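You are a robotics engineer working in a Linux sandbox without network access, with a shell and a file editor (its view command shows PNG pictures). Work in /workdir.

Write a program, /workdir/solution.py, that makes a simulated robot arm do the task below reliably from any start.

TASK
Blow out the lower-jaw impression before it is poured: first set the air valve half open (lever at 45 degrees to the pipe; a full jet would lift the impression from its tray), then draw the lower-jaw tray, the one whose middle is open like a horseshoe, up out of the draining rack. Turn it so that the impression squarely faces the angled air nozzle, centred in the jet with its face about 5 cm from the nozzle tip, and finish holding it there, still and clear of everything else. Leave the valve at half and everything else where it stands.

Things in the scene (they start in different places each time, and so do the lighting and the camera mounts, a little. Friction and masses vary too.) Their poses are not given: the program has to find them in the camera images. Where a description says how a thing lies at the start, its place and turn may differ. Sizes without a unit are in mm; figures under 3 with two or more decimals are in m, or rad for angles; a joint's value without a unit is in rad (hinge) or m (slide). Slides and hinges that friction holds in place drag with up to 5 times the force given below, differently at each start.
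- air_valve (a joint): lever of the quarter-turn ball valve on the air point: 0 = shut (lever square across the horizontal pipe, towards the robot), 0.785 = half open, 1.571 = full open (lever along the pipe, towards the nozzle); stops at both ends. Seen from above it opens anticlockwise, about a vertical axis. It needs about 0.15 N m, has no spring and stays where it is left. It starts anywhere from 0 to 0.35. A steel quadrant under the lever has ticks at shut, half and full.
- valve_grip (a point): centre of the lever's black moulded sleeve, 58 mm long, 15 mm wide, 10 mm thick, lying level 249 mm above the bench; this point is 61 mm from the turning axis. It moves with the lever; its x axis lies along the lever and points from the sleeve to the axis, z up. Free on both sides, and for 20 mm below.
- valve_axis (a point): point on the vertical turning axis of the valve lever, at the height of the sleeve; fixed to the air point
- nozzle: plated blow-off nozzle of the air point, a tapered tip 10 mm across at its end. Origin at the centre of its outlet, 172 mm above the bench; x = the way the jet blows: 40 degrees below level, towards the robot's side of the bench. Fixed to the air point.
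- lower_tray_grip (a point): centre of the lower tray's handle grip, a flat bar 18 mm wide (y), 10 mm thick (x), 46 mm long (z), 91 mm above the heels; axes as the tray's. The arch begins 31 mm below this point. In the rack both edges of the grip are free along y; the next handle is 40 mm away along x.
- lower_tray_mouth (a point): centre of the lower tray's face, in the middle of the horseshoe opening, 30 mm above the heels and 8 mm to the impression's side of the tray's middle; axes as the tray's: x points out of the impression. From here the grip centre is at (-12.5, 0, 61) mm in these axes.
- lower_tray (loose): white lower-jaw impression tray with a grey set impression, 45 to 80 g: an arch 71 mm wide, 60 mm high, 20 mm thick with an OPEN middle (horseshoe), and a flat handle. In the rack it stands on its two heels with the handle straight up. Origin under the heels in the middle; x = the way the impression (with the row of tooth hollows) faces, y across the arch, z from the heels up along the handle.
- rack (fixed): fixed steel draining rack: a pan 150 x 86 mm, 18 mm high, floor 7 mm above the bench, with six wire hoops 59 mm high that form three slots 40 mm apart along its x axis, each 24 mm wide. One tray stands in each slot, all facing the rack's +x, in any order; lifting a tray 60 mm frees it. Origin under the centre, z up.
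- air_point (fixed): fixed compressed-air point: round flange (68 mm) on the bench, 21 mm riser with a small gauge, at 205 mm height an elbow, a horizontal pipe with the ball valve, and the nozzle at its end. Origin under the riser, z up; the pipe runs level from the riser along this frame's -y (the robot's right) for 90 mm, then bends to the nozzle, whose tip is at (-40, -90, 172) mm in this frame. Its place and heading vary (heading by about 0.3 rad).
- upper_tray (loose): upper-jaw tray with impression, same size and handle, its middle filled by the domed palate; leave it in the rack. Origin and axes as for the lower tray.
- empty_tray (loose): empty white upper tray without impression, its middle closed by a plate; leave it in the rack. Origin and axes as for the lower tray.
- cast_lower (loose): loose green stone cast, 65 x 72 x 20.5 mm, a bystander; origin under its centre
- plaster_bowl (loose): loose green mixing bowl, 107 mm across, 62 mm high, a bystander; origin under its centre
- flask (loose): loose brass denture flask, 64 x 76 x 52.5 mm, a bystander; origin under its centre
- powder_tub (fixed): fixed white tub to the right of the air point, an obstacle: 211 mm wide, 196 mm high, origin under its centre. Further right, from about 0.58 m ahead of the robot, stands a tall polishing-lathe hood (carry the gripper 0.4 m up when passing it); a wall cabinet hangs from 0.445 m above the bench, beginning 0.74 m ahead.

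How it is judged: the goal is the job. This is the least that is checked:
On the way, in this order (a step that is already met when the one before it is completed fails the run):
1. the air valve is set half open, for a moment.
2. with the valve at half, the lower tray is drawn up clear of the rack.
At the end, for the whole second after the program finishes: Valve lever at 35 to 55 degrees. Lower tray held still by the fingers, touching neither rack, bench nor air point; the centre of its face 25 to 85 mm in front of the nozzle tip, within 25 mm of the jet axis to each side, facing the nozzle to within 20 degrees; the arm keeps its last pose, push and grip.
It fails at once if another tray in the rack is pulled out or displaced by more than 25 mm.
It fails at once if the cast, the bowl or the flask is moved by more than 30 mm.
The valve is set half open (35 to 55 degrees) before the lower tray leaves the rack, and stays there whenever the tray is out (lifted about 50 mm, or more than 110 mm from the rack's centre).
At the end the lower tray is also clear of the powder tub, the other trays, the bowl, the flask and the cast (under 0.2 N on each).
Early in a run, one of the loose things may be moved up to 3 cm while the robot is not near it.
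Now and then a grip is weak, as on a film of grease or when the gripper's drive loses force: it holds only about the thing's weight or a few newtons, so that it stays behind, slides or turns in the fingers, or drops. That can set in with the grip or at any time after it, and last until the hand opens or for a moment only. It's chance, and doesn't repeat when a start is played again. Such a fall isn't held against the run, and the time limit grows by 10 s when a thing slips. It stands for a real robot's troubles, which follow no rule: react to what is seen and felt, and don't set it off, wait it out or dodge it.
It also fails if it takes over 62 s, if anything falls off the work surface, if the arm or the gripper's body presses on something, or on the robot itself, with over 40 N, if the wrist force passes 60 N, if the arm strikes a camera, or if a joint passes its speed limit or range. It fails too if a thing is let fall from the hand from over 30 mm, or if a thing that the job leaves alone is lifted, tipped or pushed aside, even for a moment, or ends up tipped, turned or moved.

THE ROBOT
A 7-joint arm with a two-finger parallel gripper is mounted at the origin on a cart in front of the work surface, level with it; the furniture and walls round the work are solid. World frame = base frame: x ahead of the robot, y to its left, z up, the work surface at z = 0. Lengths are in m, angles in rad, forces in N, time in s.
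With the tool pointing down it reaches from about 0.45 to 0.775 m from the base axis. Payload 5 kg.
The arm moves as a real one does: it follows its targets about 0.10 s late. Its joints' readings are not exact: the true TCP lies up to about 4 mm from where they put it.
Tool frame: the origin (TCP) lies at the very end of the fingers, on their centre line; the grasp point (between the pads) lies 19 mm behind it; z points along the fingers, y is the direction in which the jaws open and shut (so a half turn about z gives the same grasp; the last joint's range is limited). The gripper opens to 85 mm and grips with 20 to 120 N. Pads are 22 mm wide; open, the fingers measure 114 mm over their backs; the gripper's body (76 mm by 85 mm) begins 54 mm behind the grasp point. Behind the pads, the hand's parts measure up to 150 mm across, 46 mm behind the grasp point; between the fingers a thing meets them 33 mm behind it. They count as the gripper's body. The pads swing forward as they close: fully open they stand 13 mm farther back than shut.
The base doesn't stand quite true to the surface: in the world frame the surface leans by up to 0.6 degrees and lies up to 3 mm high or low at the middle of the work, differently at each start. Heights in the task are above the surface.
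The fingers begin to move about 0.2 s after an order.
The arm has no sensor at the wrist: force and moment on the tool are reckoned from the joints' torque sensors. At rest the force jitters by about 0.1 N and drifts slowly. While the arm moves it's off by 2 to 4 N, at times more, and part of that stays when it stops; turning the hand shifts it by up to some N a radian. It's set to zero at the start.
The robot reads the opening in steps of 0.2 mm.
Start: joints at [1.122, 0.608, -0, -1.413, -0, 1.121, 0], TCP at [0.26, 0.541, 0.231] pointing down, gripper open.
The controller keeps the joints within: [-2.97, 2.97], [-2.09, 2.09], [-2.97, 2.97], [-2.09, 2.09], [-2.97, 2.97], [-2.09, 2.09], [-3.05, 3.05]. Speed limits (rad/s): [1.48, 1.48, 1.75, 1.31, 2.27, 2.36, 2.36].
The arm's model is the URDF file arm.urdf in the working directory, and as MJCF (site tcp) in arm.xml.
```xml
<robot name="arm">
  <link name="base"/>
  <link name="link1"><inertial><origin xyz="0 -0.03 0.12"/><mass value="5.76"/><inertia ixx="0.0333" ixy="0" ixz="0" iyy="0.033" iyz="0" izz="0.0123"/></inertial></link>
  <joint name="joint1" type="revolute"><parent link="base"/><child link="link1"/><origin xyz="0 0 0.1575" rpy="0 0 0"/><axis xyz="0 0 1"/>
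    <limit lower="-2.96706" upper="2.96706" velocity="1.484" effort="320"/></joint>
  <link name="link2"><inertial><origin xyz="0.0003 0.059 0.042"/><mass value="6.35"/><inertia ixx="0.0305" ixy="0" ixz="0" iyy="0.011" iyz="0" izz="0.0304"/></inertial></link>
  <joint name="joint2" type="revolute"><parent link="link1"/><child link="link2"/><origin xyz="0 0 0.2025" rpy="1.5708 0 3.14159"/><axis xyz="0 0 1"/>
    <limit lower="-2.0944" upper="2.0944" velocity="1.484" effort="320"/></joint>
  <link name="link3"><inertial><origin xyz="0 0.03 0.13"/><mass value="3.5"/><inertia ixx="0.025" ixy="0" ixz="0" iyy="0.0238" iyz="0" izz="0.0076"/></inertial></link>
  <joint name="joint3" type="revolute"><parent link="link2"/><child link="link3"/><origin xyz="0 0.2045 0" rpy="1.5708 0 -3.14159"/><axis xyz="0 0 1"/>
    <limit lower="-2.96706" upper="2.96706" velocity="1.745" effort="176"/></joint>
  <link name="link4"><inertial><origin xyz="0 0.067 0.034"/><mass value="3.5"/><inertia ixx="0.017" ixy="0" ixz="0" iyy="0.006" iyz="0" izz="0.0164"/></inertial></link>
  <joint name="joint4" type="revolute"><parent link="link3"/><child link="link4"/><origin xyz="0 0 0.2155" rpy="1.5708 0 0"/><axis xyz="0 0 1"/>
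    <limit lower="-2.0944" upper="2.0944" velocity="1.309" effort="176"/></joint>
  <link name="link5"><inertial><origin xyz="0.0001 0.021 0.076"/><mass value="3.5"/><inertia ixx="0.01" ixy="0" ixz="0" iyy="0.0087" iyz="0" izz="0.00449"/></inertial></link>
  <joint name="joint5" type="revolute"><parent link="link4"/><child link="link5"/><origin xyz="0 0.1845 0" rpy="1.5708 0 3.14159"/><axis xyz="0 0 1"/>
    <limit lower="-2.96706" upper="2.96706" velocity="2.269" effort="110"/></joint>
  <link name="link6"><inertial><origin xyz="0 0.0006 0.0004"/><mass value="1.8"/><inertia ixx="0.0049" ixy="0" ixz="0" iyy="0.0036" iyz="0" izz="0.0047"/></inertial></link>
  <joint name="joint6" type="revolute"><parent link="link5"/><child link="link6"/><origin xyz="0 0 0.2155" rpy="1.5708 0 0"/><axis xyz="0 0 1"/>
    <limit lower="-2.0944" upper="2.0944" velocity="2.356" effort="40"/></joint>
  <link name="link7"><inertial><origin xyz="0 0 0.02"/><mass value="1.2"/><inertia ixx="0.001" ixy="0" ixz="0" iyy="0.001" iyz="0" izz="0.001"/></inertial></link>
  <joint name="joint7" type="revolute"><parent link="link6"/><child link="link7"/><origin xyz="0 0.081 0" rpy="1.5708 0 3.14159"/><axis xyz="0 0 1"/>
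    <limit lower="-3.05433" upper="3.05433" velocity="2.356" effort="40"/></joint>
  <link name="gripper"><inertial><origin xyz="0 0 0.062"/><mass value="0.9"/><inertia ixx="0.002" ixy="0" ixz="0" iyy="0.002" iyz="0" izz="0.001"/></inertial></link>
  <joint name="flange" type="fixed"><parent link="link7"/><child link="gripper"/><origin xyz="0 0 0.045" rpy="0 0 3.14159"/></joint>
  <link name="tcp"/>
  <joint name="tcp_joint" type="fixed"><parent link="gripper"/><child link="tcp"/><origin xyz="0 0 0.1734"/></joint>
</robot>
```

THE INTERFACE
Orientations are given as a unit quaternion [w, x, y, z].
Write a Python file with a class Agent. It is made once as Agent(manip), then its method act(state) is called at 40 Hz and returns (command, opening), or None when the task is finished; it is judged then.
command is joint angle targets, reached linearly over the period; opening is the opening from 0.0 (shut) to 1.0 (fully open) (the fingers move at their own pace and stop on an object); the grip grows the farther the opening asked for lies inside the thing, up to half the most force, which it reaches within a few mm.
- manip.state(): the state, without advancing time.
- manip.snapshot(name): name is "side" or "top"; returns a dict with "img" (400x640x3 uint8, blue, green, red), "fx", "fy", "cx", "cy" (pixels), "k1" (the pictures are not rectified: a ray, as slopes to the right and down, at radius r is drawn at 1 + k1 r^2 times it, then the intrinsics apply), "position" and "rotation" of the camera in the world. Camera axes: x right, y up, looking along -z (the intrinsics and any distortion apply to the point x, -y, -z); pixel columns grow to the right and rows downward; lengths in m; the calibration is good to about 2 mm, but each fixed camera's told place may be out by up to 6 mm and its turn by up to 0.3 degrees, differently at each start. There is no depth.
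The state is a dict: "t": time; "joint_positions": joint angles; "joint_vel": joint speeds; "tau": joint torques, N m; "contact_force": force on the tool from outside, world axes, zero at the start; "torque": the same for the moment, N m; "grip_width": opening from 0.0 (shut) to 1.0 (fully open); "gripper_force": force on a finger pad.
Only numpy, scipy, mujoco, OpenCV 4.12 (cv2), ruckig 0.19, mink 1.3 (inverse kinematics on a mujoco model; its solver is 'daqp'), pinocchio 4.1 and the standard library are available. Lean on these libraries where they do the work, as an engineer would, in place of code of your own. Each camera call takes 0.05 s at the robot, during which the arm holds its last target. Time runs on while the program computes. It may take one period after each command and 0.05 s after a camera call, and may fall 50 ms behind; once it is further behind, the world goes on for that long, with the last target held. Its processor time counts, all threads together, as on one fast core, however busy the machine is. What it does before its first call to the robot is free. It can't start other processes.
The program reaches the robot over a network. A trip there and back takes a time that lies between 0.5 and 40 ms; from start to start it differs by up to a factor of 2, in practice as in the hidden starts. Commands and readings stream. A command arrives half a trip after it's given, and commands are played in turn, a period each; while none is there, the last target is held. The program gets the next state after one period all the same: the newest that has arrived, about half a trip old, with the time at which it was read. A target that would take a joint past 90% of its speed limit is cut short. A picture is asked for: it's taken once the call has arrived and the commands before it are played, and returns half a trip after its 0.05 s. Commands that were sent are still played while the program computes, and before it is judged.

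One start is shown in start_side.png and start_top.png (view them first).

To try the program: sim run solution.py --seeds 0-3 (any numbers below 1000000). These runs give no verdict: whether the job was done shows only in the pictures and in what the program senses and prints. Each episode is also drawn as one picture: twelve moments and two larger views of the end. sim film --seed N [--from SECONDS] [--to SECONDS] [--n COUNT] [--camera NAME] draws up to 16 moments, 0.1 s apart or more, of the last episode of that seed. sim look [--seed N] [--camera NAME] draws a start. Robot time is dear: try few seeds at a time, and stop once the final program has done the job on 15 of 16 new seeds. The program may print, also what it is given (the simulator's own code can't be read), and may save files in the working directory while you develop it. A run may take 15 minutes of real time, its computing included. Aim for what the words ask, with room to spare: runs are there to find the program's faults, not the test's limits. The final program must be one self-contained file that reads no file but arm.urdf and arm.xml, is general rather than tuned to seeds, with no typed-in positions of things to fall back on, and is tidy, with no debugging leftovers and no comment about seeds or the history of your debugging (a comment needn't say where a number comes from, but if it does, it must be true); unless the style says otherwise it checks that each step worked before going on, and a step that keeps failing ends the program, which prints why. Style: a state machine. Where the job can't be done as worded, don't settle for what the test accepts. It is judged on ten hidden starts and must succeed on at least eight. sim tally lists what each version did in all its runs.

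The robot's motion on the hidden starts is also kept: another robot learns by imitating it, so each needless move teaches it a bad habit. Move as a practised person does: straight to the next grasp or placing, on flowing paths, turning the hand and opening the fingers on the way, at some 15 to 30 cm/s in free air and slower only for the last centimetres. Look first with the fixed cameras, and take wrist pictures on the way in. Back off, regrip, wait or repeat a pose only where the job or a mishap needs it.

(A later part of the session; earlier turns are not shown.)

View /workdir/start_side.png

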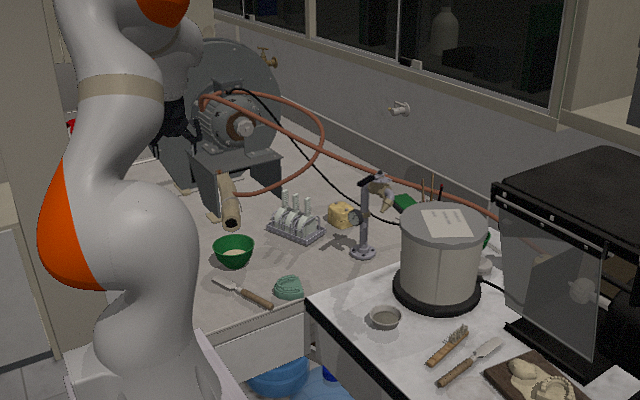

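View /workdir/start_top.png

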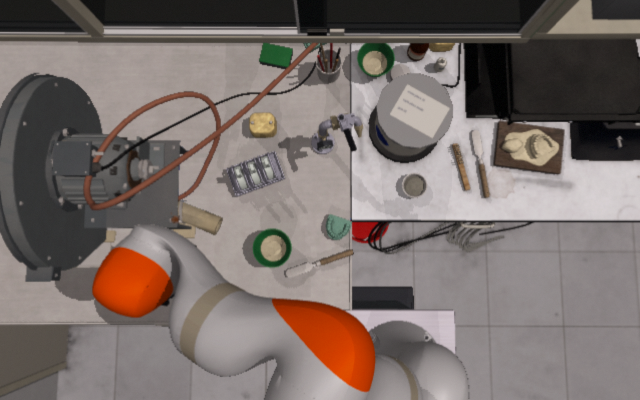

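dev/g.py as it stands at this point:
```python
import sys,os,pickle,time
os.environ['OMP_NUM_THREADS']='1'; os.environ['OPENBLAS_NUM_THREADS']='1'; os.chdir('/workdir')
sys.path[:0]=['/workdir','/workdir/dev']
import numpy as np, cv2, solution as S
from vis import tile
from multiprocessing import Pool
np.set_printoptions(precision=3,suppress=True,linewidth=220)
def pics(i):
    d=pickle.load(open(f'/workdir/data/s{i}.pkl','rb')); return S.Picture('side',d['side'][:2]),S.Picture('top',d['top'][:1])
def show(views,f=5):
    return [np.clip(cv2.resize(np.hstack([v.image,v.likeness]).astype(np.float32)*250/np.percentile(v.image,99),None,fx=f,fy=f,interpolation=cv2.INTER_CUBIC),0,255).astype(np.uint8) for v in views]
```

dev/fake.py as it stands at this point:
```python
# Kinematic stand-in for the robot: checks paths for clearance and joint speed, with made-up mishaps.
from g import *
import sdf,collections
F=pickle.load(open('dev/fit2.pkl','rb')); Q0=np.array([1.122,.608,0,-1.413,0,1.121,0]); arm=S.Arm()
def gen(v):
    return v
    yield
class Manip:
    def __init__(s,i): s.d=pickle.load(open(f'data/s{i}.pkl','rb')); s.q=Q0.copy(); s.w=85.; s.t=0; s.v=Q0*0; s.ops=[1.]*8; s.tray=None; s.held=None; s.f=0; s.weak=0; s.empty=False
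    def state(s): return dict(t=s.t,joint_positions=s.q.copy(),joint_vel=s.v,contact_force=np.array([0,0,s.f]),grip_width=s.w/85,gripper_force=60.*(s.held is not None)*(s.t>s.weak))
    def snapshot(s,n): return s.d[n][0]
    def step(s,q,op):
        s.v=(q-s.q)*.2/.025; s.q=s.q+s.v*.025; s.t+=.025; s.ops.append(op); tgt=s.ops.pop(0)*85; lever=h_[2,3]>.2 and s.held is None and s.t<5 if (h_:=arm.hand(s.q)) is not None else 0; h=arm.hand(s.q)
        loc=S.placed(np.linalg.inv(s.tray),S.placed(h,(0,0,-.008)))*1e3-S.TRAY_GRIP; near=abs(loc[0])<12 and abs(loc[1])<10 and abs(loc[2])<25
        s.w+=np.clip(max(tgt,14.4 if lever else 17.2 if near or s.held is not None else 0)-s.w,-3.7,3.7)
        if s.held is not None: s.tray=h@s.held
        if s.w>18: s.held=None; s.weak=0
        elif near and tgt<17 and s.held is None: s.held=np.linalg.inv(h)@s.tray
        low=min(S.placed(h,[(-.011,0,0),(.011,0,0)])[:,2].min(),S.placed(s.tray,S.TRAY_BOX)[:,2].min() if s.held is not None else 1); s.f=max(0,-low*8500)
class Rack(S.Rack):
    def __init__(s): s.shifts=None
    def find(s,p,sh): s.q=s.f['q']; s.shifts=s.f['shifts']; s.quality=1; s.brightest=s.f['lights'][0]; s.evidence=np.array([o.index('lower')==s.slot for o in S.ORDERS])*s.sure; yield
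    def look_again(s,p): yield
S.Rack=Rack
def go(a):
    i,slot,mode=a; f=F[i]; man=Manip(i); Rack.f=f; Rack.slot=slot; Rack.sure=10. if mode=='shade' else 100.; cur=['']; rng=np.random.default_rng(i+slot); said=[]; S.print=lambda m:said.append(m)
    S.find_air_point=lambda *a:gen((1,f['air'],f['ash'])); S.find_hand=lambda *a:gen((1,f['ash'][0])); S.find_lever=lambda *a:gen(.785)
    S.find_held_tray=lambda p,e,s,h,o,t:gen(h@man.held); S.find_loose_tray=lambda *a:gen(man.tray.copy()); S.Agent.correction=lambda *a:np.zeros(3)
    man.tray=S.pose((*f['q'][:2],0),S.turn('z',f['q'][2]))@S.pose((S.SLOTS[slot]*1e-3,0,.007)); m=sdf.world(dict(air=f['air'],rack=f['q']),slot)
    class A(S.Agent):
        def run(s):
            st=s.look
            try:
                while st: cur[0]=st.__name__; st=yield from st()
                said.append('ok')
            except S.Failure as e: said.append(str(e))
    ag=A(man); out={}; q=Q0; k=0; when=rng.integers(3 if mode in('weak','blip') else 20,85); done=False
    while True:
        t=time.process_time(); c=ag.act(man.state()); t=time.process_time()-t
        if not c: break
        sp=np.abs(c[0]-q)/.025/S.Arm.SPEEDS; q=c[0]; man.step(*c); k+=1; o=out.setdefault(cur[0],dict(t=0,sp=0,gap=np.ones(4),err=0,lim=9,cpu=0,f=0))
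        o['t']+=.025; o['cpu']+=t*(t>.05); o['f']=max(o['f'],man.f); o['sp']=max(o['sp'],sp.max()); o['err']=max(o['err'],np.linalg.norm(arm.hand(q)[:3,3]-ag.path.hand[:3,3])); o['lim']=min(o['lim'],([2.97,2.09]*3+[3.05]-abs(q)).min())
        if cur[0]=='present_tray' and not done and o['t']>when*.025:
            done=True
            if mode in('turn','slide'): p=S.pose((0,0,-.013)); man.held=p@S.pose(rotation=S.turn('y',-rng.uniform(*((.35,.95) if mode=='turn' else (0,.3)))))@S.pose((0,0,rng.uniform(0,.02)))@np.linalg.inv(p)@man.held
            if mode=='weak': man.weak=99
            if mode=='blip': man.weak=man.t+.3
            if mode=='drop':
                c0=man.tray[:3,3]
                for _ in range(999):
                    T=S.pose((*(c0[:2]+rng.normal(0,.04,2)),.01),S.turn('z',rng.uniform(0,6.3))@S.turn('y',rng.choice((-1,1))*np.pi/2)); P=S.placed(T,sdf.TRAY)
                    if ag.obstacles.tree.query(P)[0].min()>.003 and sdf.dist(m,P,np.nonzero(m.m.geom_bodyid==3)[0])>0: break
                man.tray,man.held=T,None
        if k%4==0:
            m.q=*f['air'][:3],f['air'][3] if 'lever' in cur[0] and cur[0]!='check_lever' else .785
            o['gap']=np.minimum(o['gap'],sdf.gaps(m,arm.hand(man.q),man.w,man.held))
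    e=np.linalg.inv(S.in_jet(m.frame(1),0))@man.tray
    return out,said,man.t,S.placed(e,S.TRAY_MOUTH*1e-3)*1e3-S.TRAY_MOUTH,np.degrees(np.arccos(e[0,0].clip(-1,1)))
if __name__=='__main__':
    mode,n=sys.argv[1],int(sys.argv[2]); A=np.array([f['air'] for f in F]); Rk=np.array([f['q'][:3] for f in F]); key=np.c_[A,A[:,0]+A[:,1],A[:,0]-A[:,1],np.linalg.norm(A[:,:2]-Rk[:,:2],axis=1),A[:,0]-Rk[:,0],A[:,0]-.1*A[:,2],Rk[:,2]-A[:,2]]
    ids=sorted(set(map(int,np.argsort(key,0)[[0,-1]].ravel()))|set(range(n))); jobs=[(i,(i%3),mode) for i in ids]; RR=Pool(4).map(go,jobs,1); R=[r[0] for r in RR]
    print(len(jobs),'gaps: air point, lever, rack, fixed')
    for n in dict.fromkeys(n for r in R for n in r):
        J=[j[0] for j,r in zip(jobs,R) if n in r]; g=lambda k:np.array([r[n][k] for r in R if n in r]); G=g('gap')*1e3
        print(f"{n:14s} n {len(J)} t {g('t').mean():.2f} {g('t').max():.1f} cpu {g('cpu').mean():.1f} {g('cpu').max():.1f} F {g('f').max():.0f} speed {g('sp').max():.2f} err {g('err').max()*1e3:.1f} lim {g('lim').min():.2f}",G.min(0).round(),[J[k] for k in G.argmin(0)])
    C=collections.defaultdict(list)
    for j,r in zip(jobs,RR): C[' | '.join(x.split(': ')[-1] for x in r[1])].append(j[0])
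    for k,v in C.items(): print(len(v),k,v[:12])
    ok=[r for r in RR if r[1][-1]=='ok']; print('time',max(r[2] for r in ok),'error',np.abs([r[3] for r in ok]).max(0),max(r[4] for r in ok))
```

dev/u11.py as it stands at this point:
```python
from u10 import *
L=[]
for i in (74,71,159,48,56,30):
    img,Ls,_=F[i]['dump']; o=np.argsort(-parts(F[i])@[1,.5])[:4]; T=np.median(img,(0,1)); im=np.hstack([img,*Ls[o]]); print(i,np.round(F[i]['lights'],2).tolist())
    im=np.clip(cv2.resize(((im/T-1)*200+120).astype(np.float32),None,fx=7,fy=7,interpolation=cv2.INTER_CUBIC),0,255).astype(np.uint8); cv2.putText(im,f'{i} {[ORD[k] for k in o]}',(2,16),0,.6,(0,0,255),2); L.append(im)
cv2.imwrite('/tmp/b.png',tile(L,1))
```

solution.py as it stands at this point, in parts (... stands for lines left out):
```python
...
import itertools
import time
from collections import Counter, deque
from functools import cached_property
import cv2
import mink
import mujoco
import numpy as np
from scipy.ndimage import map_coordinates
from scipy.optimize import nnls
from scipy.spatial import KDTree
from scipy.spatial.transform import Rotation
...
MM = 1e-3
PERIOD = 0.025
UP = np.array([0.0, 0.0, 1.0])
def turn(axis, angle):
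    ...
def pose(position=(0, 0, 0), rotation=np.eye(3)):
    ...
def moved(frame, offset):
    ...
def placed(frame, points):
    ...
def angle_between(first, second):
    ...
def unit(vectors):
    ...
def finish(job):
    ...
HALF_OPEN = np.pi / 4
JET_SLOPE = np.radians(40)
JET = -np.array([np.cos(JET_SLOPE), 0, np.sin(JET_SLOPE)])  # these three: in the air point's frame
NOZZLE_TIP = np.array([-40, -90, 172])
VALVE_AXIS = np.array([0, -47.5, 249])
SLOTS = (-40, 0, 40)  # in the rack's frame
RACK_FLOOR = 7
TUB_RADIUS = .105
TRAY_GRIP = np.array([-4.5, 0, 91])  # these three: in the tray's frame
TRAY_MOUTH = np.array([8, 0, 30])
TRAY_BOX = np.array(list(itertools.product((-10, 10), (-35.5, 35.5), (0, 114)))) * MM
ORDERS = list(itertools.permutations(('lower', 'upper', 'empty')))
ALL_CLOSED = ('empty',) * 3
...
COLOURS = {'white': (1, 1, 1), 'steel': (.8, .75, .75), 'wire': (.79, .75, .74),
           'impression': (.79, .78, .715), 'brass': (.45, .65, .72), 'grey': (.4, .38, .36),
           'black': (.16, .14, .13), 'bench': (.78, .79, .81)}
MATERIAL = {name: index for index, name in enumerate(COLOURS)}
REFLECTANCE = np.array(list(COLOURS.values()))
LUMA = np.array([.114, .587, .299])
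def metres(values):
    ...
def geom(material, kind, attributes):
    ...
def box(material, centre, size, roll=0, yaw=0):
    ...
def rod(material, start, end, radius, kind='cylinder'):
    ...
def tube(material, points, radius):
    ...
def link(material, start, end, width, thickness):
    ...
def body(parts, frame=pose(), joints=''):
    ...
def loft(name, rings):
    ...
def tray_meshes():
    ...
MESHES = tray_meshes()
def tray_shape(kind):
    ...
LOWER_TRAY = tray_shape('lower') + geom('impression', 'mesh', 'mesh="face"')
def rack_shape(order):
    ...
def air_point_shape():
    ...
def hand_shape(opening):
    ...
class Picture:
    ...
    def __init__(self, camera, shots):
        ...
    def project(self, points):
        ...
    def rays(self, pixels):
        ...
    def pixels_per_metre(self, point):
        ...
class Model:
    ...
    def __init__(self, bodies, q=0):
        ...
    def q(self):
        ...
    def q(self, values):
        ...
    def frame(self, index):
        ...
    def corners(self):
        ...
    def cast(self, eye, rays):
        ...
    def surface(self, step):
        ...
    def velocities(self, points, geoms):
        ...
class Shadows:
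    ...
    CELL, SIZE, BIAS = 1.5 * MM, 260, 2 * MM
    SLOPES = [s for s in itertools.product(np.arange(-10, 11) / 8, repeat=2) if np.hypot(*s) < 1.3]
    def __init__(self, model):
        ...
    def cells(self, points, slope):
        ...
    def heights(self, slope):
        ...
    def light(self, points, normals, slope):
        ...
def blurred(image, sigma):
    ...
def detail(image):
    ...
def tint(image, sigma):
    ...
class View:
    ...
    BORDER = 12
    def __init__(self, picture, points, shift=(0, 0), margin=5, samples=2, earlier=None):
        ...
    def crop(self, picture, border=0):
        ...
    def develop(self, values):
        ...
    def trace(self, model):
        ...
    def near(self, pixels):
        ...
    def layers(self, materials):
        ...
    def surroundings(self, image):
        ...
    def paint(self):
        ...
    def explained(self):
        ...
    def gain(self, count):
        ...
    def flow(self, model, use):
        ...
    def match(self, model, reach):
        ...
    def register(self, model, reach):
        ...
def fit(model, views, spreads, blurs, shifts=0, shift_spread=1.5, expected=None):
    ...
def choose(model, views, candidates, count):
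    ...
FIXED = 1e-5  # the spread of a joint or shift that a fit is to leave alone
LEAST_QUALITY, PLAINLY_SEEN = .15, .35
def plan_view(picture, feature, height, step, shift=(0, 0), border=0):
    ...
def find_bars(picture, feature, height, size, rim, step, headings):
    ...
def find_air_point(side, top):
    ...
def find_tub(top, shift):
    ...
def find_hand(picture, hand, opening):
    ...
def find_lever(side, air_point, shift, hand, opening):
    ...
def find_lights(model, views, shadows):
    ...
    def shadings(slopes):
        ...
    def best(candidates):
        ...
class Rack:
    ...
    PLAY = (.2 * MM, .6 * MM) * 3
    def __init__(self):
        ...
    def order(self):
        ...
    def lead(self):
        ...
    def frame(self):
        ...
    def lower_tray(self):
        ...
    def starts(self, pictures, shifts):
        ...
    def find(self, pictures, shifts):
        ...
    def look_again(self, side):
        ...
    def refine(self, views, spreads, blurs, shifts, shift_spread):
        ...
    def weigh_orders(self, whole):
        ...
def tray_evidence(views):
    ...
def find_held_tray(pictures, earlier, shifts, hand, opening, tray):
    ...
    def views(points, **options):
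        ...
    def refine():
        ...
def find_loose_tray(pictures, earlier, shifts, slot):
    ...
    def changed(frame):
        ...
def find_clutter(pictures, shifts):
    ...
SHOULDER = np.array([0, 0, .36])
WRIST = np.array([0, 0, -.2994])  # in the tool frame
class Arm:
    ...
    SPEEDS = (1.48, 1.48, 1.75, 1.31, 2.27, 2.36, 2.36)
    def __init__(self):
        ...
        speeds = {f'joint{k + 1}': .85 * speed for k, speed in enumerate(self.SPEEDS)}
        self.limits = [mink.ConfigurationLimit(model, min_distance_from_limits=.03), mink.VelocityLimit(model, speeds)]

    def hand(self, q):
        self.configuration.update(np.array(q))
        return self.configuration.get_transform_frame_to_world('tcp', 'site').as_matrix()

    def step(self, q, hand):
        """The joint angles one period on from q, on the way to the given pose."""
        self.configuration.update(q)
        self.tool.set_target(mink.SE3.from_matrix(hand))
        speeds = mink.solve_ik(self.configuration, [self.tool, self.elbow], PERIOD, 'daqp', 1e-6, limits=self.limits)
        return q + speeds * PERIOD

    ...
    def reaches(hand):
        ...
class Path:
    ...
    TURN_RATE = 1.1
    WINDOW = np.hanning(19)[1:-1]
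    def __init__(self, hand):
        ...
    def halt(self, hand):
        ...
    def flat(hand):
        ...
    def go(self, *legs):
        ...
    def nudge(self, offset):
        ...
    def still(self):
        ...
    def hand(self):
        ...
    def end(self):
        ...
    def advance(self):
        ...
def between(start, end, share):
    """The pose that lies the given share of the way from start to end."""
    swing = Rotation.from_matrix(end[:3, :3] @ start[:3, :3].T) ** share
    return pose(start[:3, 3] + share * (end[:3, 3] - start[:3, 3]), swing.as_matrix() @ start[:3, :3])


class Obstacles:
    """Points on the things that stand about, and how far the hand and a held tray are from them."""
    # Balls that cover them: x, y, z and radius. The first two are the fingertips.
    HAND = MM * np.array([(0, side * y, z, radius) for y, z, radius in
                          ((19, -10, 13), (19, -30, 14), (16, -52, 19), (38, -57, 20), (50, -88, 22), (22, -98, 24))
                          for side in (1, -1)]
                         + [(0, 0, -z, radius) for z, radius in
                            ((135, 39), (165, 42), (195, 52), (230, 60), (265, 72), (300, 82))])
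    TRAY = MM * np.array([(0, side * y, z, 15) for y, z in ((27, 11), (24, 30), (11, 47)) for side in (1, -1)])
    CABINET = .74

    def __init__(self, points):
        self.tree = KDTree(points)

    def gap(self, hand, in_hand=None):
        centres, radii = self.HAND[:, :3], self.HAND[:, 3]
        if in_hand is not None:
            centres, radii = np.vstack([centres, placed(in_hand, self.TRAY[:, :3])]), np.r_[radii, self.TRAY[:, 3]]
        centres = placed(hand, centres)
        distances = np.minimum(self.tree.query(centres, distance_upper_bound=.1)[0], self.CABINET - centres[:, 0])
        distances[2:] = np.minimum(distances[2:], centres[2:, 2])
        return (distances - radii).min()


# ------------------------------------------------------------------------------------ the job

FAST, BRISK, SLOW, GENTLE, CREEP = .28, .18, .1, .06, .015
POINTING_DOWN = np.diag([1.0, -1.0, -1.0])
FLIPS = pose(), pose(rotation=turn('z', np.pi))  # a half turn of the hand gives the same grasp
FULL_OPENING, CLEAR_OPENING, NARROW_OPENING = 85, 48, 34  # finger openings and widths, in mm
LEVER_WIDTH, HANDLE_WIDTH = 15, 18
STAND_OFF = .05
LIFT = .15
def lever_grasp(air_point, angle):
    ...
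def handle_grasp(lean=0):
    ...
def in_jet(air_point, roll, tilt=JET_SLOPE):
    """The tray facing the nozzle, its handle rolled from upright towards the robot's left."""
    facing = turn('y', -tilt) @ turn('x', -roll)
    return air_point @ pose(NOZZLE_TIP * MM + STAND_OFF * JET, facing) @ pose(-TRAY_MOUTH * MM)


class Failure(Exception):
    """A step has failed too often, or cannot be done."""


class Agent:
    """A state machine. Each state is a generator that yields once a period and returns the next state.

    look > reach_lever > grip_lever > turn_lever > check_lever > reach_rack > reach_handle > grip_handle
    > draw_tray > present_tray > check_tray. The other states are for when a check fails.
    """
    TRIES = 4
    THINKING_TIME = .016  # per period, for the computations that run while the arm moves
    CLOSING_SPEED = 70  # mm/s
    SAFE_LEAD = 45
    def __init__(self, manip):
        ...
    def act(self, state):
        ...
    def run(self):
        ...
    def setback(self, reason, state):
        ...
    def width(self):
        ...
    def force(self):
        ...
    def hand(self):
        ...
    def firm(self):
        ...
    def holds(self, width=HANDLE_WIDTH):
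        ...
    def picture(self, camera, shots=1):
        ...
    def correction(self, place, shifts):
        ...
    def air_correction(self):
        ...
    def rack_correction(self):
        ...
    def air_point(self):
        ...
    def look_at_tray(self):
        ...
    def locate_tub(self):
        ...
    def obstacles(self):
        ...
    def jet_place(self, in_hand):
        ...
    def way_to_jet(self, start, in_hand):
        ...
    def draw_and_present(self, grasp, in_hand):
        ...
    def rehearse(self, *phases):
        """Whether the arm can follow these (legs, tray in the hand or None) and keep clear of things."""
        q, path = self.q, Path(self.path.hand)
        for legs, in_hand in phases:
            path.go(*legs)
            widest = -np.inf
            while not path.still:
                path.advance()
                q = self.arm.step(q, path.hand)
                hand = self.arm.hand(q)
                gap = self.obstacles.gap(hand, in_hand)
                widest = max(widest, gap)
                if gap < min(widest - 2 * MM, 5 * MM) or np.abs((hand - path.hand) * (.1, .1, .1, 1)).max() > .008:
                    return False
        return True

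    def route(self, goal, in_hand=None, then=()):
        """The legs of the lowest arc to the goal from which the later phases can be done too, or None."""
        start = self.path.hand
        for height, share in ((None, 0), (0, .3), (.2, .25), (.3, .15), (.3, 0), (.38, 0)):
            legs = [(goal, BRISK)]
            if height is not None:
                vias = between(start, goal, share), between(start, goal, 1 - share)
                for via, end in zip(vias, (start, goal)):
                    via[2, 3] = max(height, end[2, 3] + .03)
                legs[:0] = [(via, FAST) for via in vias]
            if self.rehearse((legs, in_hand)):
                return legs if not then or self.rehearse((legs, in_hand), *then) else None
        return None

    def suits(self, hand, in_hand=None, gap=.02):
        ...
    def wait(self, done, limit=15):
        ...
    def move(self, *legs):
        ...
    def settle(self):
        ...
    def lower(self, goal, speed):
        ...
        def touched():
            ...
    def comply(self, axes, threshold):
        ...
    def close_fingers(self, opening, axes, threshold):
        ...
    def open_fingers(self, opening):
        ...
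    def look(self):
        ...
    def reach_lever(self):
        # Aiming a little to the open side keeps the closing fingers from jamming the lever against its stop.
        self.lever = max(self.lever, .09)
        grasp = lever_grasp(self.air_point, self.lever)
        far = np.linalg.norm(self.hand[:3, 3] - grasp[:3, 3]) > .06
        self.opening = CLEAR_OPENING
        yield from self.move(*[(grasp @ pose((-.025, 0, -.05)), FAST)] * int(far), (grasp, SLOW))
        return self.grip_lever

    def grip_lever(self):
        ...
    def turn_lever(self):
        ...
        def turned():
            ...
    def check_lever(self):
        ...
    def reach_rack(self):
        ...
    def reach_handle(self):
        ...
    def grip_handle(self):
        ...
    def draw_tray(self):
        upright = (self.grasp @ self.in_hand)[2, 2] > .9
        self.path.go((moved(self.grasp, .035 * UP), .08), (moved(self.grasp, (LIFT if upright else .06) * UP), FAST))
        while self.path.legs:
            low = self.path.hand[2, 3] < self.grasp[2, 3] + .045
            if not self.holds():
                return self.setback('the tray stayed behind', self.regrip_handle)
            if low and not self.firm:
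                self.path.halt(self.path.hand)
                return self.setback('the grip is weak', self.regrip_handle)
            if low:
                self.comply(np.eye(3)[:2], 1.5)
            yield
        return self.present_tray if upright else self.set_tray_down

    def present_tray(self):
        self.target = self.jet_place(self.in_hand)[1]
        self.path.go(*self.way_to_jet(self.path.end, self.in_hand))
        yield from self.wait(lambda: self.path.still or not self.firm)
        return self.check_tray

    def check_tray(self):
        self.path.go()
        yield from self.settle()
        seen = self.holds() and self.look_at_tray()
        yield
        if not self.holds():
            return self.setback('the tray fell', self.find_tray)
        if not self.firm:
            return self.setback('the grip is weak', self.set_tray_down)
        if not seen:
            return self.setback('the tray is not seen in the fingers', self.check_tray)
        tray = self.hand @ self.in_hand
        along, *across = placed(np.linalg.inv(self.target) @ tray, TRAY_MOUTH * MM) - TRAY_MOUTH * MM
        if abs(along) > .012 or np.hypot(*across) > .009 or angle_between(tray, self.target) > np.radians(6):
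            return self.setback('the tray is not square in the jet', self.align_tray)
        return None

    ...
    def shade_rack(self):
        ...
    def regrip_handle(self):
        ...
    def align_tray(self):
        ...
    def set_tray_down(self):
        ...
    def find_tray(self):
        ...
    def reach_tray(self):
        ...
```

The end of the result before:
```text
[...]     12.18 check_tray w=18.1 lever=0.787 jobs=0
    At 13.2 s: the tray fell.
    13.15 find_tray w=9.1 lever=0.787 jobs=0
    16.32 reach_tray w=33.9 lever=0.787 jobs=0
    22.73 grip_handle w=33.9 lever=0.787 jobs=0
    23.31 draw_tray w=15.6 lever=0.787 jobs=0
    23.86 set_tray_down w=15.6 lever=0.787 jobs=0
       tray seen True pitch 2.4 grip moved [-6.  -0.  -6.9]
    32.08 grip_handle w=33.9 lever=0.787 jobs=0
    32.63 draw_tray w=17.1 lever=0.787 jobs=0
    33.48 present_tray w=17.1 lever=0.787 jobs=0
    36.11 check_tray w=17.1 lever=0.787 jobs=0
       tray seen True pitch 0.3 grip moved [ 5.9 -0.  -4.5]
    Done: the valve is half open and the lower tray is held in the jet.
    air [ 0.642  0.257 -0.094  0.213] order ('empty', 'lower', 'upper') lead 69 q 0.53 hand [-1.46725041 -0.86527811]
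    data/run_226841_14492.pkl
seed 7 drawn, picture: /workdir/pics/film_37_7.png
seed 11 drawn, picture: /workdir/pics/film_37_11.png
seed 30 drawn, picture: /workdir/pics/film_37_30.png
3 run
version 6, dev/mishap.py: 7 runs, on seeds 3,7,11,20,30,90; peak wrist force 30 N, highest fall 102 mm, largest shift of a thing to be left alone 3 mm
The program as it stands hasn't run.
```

```bash
cd /workdir && export OMP_NUM_THREADS=1 && cat arm.xml | head -40; python - <<'E'
s=open('solution.py').read()
def rep(a,b,new):
    global s
    i=s.index(a); j=s.index(b,i) if b else len(s); s=s[:i]+new+s[j:]
def sub(a,b):
    global s
    assert s.count(a)==1,a; s=s.replace(a,b)
sub("    def step(self, q, hand):",'''    def forearm(self, q):
        self.configuration.update(np.array(q))
        return self.configuration.get_transform_frame_to_world('link5', 'body').as_matrix()

    def step(self, q, hand):''')
rep("    def gap(self, hand","# ------------------------------------------------------------------------------------ the job",'''    def gap(self, hand, in_hand=None, forearm=None):
        parts = [(hand, self.HAND), (None if in_hand is None else hand @ in_hand, self.TRAY), (forearm, self.FOREARM)]
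        balls = np.vstack([np.c_[placed(frame, own[:, :3]), own[:, 3]] for frame, own in parts if frame is not None])
        distances = np.minimum(self.tree.query(balls[:, :3], distance_upper_bound=.12)[0], self.CABINET - balls[:, 0])
        distances[2:] = np.minimum(distances[2:], balls[2:, 2])
        return (distances - balls[:, 3]).min()


''')
sub("    CABINET = .74\n","    FOREARM = MM * np.array([(0, 60, 215, 66), (0, 60, 150, 62), (0, 25, 80, 70), (0, 0, 0, 76), (0, 0, -90, 76)])\n    CABINET = .74\n")
sub("and how far the hand and a held tray are from them.","and how far the hand, a held tray and the forearm are from them.")
sub("The first two are the fingertips.","The first two, the fingertips, may touch the bench.")
sub("gap = self.obstacles.gap(hand, in_hand)\n","gap = self.obstacles.gap(hand, in_hand, self.arm.forearm(q))\n")
sub("                vias = between(start, goal, share), between(start, goal, 1 - share)\n","                vias = between(start, goal, share) @ pose((0, 0, -.03)), between(start, goal, 1 - share)\n")
open('solution.py','w').write(s)
s=open('dev/fake.py').read()
s=s.replace("gap=np.ones(4)","gap=np.ones(5)").replace("sdf.gaps(m,arm.hand(man.q),man.w,man.held))","np.r_[sdf.gaps(m,arm.hand(man.q),man.w,man.held),(ag.obstacles.tree.query(S.placed(arm.forearm(man.q),S.Obstacles.FOREARM[:,:3]))[0]-S.Obstacles.FOREARM[:,3]).min() if ag.tub is not None else 1])")
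open('dev/fake.py','w').write(s)
E
python dev/fake.py turn 12 | tail -14; python dev/fake.py drop 40 | tail -9
cat > dev/v24.py <<'E'
from g import *
arm=S.Arm(); L=[]
for fn,names in(('data/run_226841_14492.pkl',('look','grip_lever','set_tray_down','check_tray')),):
    log,shots,keep=pickle.load(open(fn,'rb'))
    for n in names:
        for cam in('side','top'):
            x=[x for x in shots if x[:2]==(n,cam)]
            if not x: continue
            P=S.Picture(cam,[x[-1][3]]); q=x[-1][2]['joint_positions']; im=cv2.resize(np.clip(P.image*1.3,0,255).astype(np.uint8),None,fx=1.3,fy=1.3)
            for fr,B,c in((arm.hand(q),S.Obstacles.HAND,(0,255,0)),(arm.forearm(q),S.Obstacles.FOREARM,(255,0,255))):
                for p,r in zip(S.placed(fr,B[:,:3]),B[:,3]): cv2.circle(im,tuple((P.project(p)*1.3).astype(int)),int(1.3*r*np.linalg.svd(P.pixels_per_metre(p))[1][1]),c)
            L.append(im[:,:620])
cv2.imwrite('/tmp/b.png',tile(L[2:],3))
E
python dev/v24.py
```

View /tmp/b.png

```text
<mujoco model="arm">
  <compiler angle="radian" eulerseq="XYZ"/>
  <worldbody>
    <body name="link1" pos="0 0 0.1575" euler="0 0 0">
      <joint name="joint1" axis="0 0 1" range="-2.96706 2.96706" armature="6.59"/>
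      <inertial pos="0 -0.03 0.12" mass="5.76" fullinertia="0.0333 0.033 0.0123 0 0 0"/>
      <body name="link2" pos="0 0 0.2025" euler="1.5708 0 3.14159">
        <joint name="joint2" axis="0 0 1" range="-2.0944 2.0944" armature="6.58"/>
        <inertial pos="0.0003 0.059 0.042" mass="6.35" fullinertia="0.0305 0.011 0.0304 0 0 0"/>
        <body name="link3" pos="0 0.2045 0" euler="1.5708 0 -3.14159">
          <joint name="joint3" axis="0 0 1" range="-2.96706 2.96706" armature="3.12"/>
          <inertial pos="0 0.03 0.13" mass="3.5" fullinertia="0.025 0.0238 0.0076 0 0 0"/>
          <body name="link4" pos="0 0 0.2155" euler="1.5708 0 0">
            <joint name="joint4" axis="0 0 1" range="-2.0944 2.0944" armature="3.12"/>
            <inertial pos="0 0.067 0.034" mass="3.5" fullinertia="0.017 0.006 0.0164 0 0 0"/>
            <body name="link5" pos="0 0.1845 0" euler="1.5708 0 3.14159">
              <joint name="joint5" axis="0 0 1" range="-2.96706 2.96706" armature="1.76"/>
              <inertial pos="0.0001 0.021 0.076" mass="3.5" fullinertia="0.01 0.0087 0.00449 0 0 0"/>
              <body name="link6" pos="0 0 0.2155" euler="1.5708 0 0">
                <joint name="joint6" axis="0 0 1" range="-2.0944 2.0944" armature="0.512"/>
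                <inertial pos="0 0.0006 0.0004" mass="1.8" fullinertia="0.0049 0.0036 0.0047 0 0 0"/>
                <body name="link7" pos="0 0.081 0" euler="1.5708 0 3.14159">
                  <joint name="joint7" axis="0 0 1" range="-3.05433 3.05433" armature="0.504"/>
                  <inertial pos="0 0 0.02" mass="1.2" fullinertia="0.001 0.001 0.001 0 0 0"/>
                  <body name="gripper" pos="0 0 0.045" euler="0 0 3.14159">
                    <inertial pos="0 0 0.062" mass="0.9" diaginertia="0.002 0.002 0.001"/>
                    <site name="tcp" pos="0 0 0.1734"/>
                  </body>
                </body>
              </body>
            </body>
          </body>
        </body>
      </body>
    </body>
  </worldbody>
</mujoco>reach_lever    n 23 t 2.20 2.4 cpu 0.0 0.0 F 0 speed 0.45 err 0.0 lim 0.20 [ 47.  14. 141.  86. 239.] [100, 60, 25, 126, 100]
grip_lever     n 23 t 0.75 0.8 cpu 0.0 0.0 F 0 speed 0.15 err 0.0 lim 0.24 [ 20.  -4. 122.  68. 214.] [10, 60, 25, 126, 65]
turn_lever     n 23 t 0.93 1.0 cpu 0.0 0.0 F 0 speed 0.63 err 0.0 lim 0.25 [ 20.  -4. 123.  42. 214.] [60, 60, 25, 49, 60]
check_lever    n 23 t 0.43 0.4 cpu 0.0 0.0 F 0 speed 0.02 err 0.0 lim 0.31 [ 21.  -1. 144.  40. 215.] [2, 2, 25, 49, 10]
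reach_rack     n 23 t 1.23 1.4 cpu 0.0 0.0 F 0 speed 0.52 err 0.1 lim 0.31 [ 26.  16. 142.  40. 215.] [8, 49, 25, 49, 100]
reach_handle   n 23 t 0.93 1.0 cpu 0.0 0.0 F 0 speed 0.52 err 0.0 lim 0.60 [ 45.  48.  25. 107. 110.] [3, 3, 65, 9, 3]
grip_handle    n 23 t 1.18 1.2 cpu 0.0 0.0 F 0 speed 0.12 err 0.0 lim 0.27 [ 21.  17. -26.  -0.  58.] [65, 6, 3, 60, 2]
draw_tray      n 23 t 1.66 1.7 cpu 0.0 0.0 F 0 speed 0.31 err 0.1 lim 0.27 [ 21.  17. -26.  -0.  58.] [65, 6, 3, 126, 2]
present_tray   n 23 t 4.14 4.5 cpu 0.0 0.0 F 0 speed 0.85 err 0.2 lim 0.08 [ 23.  45.  21.  26. 133.] [65, 5, 7, 126, 0]
check_tray     n 23 t 1.08 1.3 cpu 0.0 0.0 F 0 speed 0.04 err 0.0 lim 0.09 [ 48.  84.  31.  23. 166.] [4, 4, 34, 126, 60]
set_tray_down  n 22 t 5.66 5.9 cpu 0.6 1.1 F 7 speed 0.85 err 2.7 lim 0.08 [21. 17. 20. -1. 57.] [139, 6, 34, 0, 2]
22 the tray is not square in the jet. | ok [0, 1, 2, 3, 4, 5, 6, 7, 8, 9, 10, 11]
1 the tray is not square in the jet. | there is no place to set the tray down [49]
time 21.07499999999987 error [0.014 0.024 0.032] 0.01324276116296182
present_tray   n 49 t 2.44 5.3 cpu 0.0 0.0 F 0 speed 0.85 err 0.1 lim 0.03 [ 21.  12.  21.  16. 144.] [36, 25, 7, 13, 29]
check_tray     n 49 t 1.23 1.7 cpu 0.0 0.0 F 0 speed 0.84 err 0.1 lim 0.03 [ 48.  82.  31.  14. 139.] [22, 16, 25, 13, 25]
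find_tray      n 49 t 3.33 4.0 cpu 0.1 0.1 F 0 speed 0.37 err 0.0 lim 0.11 [ 55.  74.  55.  81. 178.] [39, 33, 25, 39, 39]
reach_tray     n 26 t 5.87 8.8 cpu 0.5 0.8 F 7 speed 0.85 err 6.6 lim 0.03 [ 9.  8. -5. -1.  4.] [60, 65, 161, 161, 126]
set_tray_down  n 26 t 7.88 12.7 cpu 1.2 4.4 F 7 speed 0.85 err 2.8 lim 0.03 [ 6. 13.  0. -1.  8.] [60, 12, 26, 10, 26]
22 the tray fell. | ok [0, 2, 4, 6, 10, 12, 13, 15, 16, 19, 21, 22]
23 the tray fell. | the tray lies where the hand cannot get at its handle [1, 3, 5, 8, 9, 11, 14, 17, 18, 20, 23, 28]
4 the tray fell. | there is no place to set the tray down [7, 65, 70, 139]
time 41.999999999998685 error [0.018 0.085 0.105] 0.0419937095603594
```

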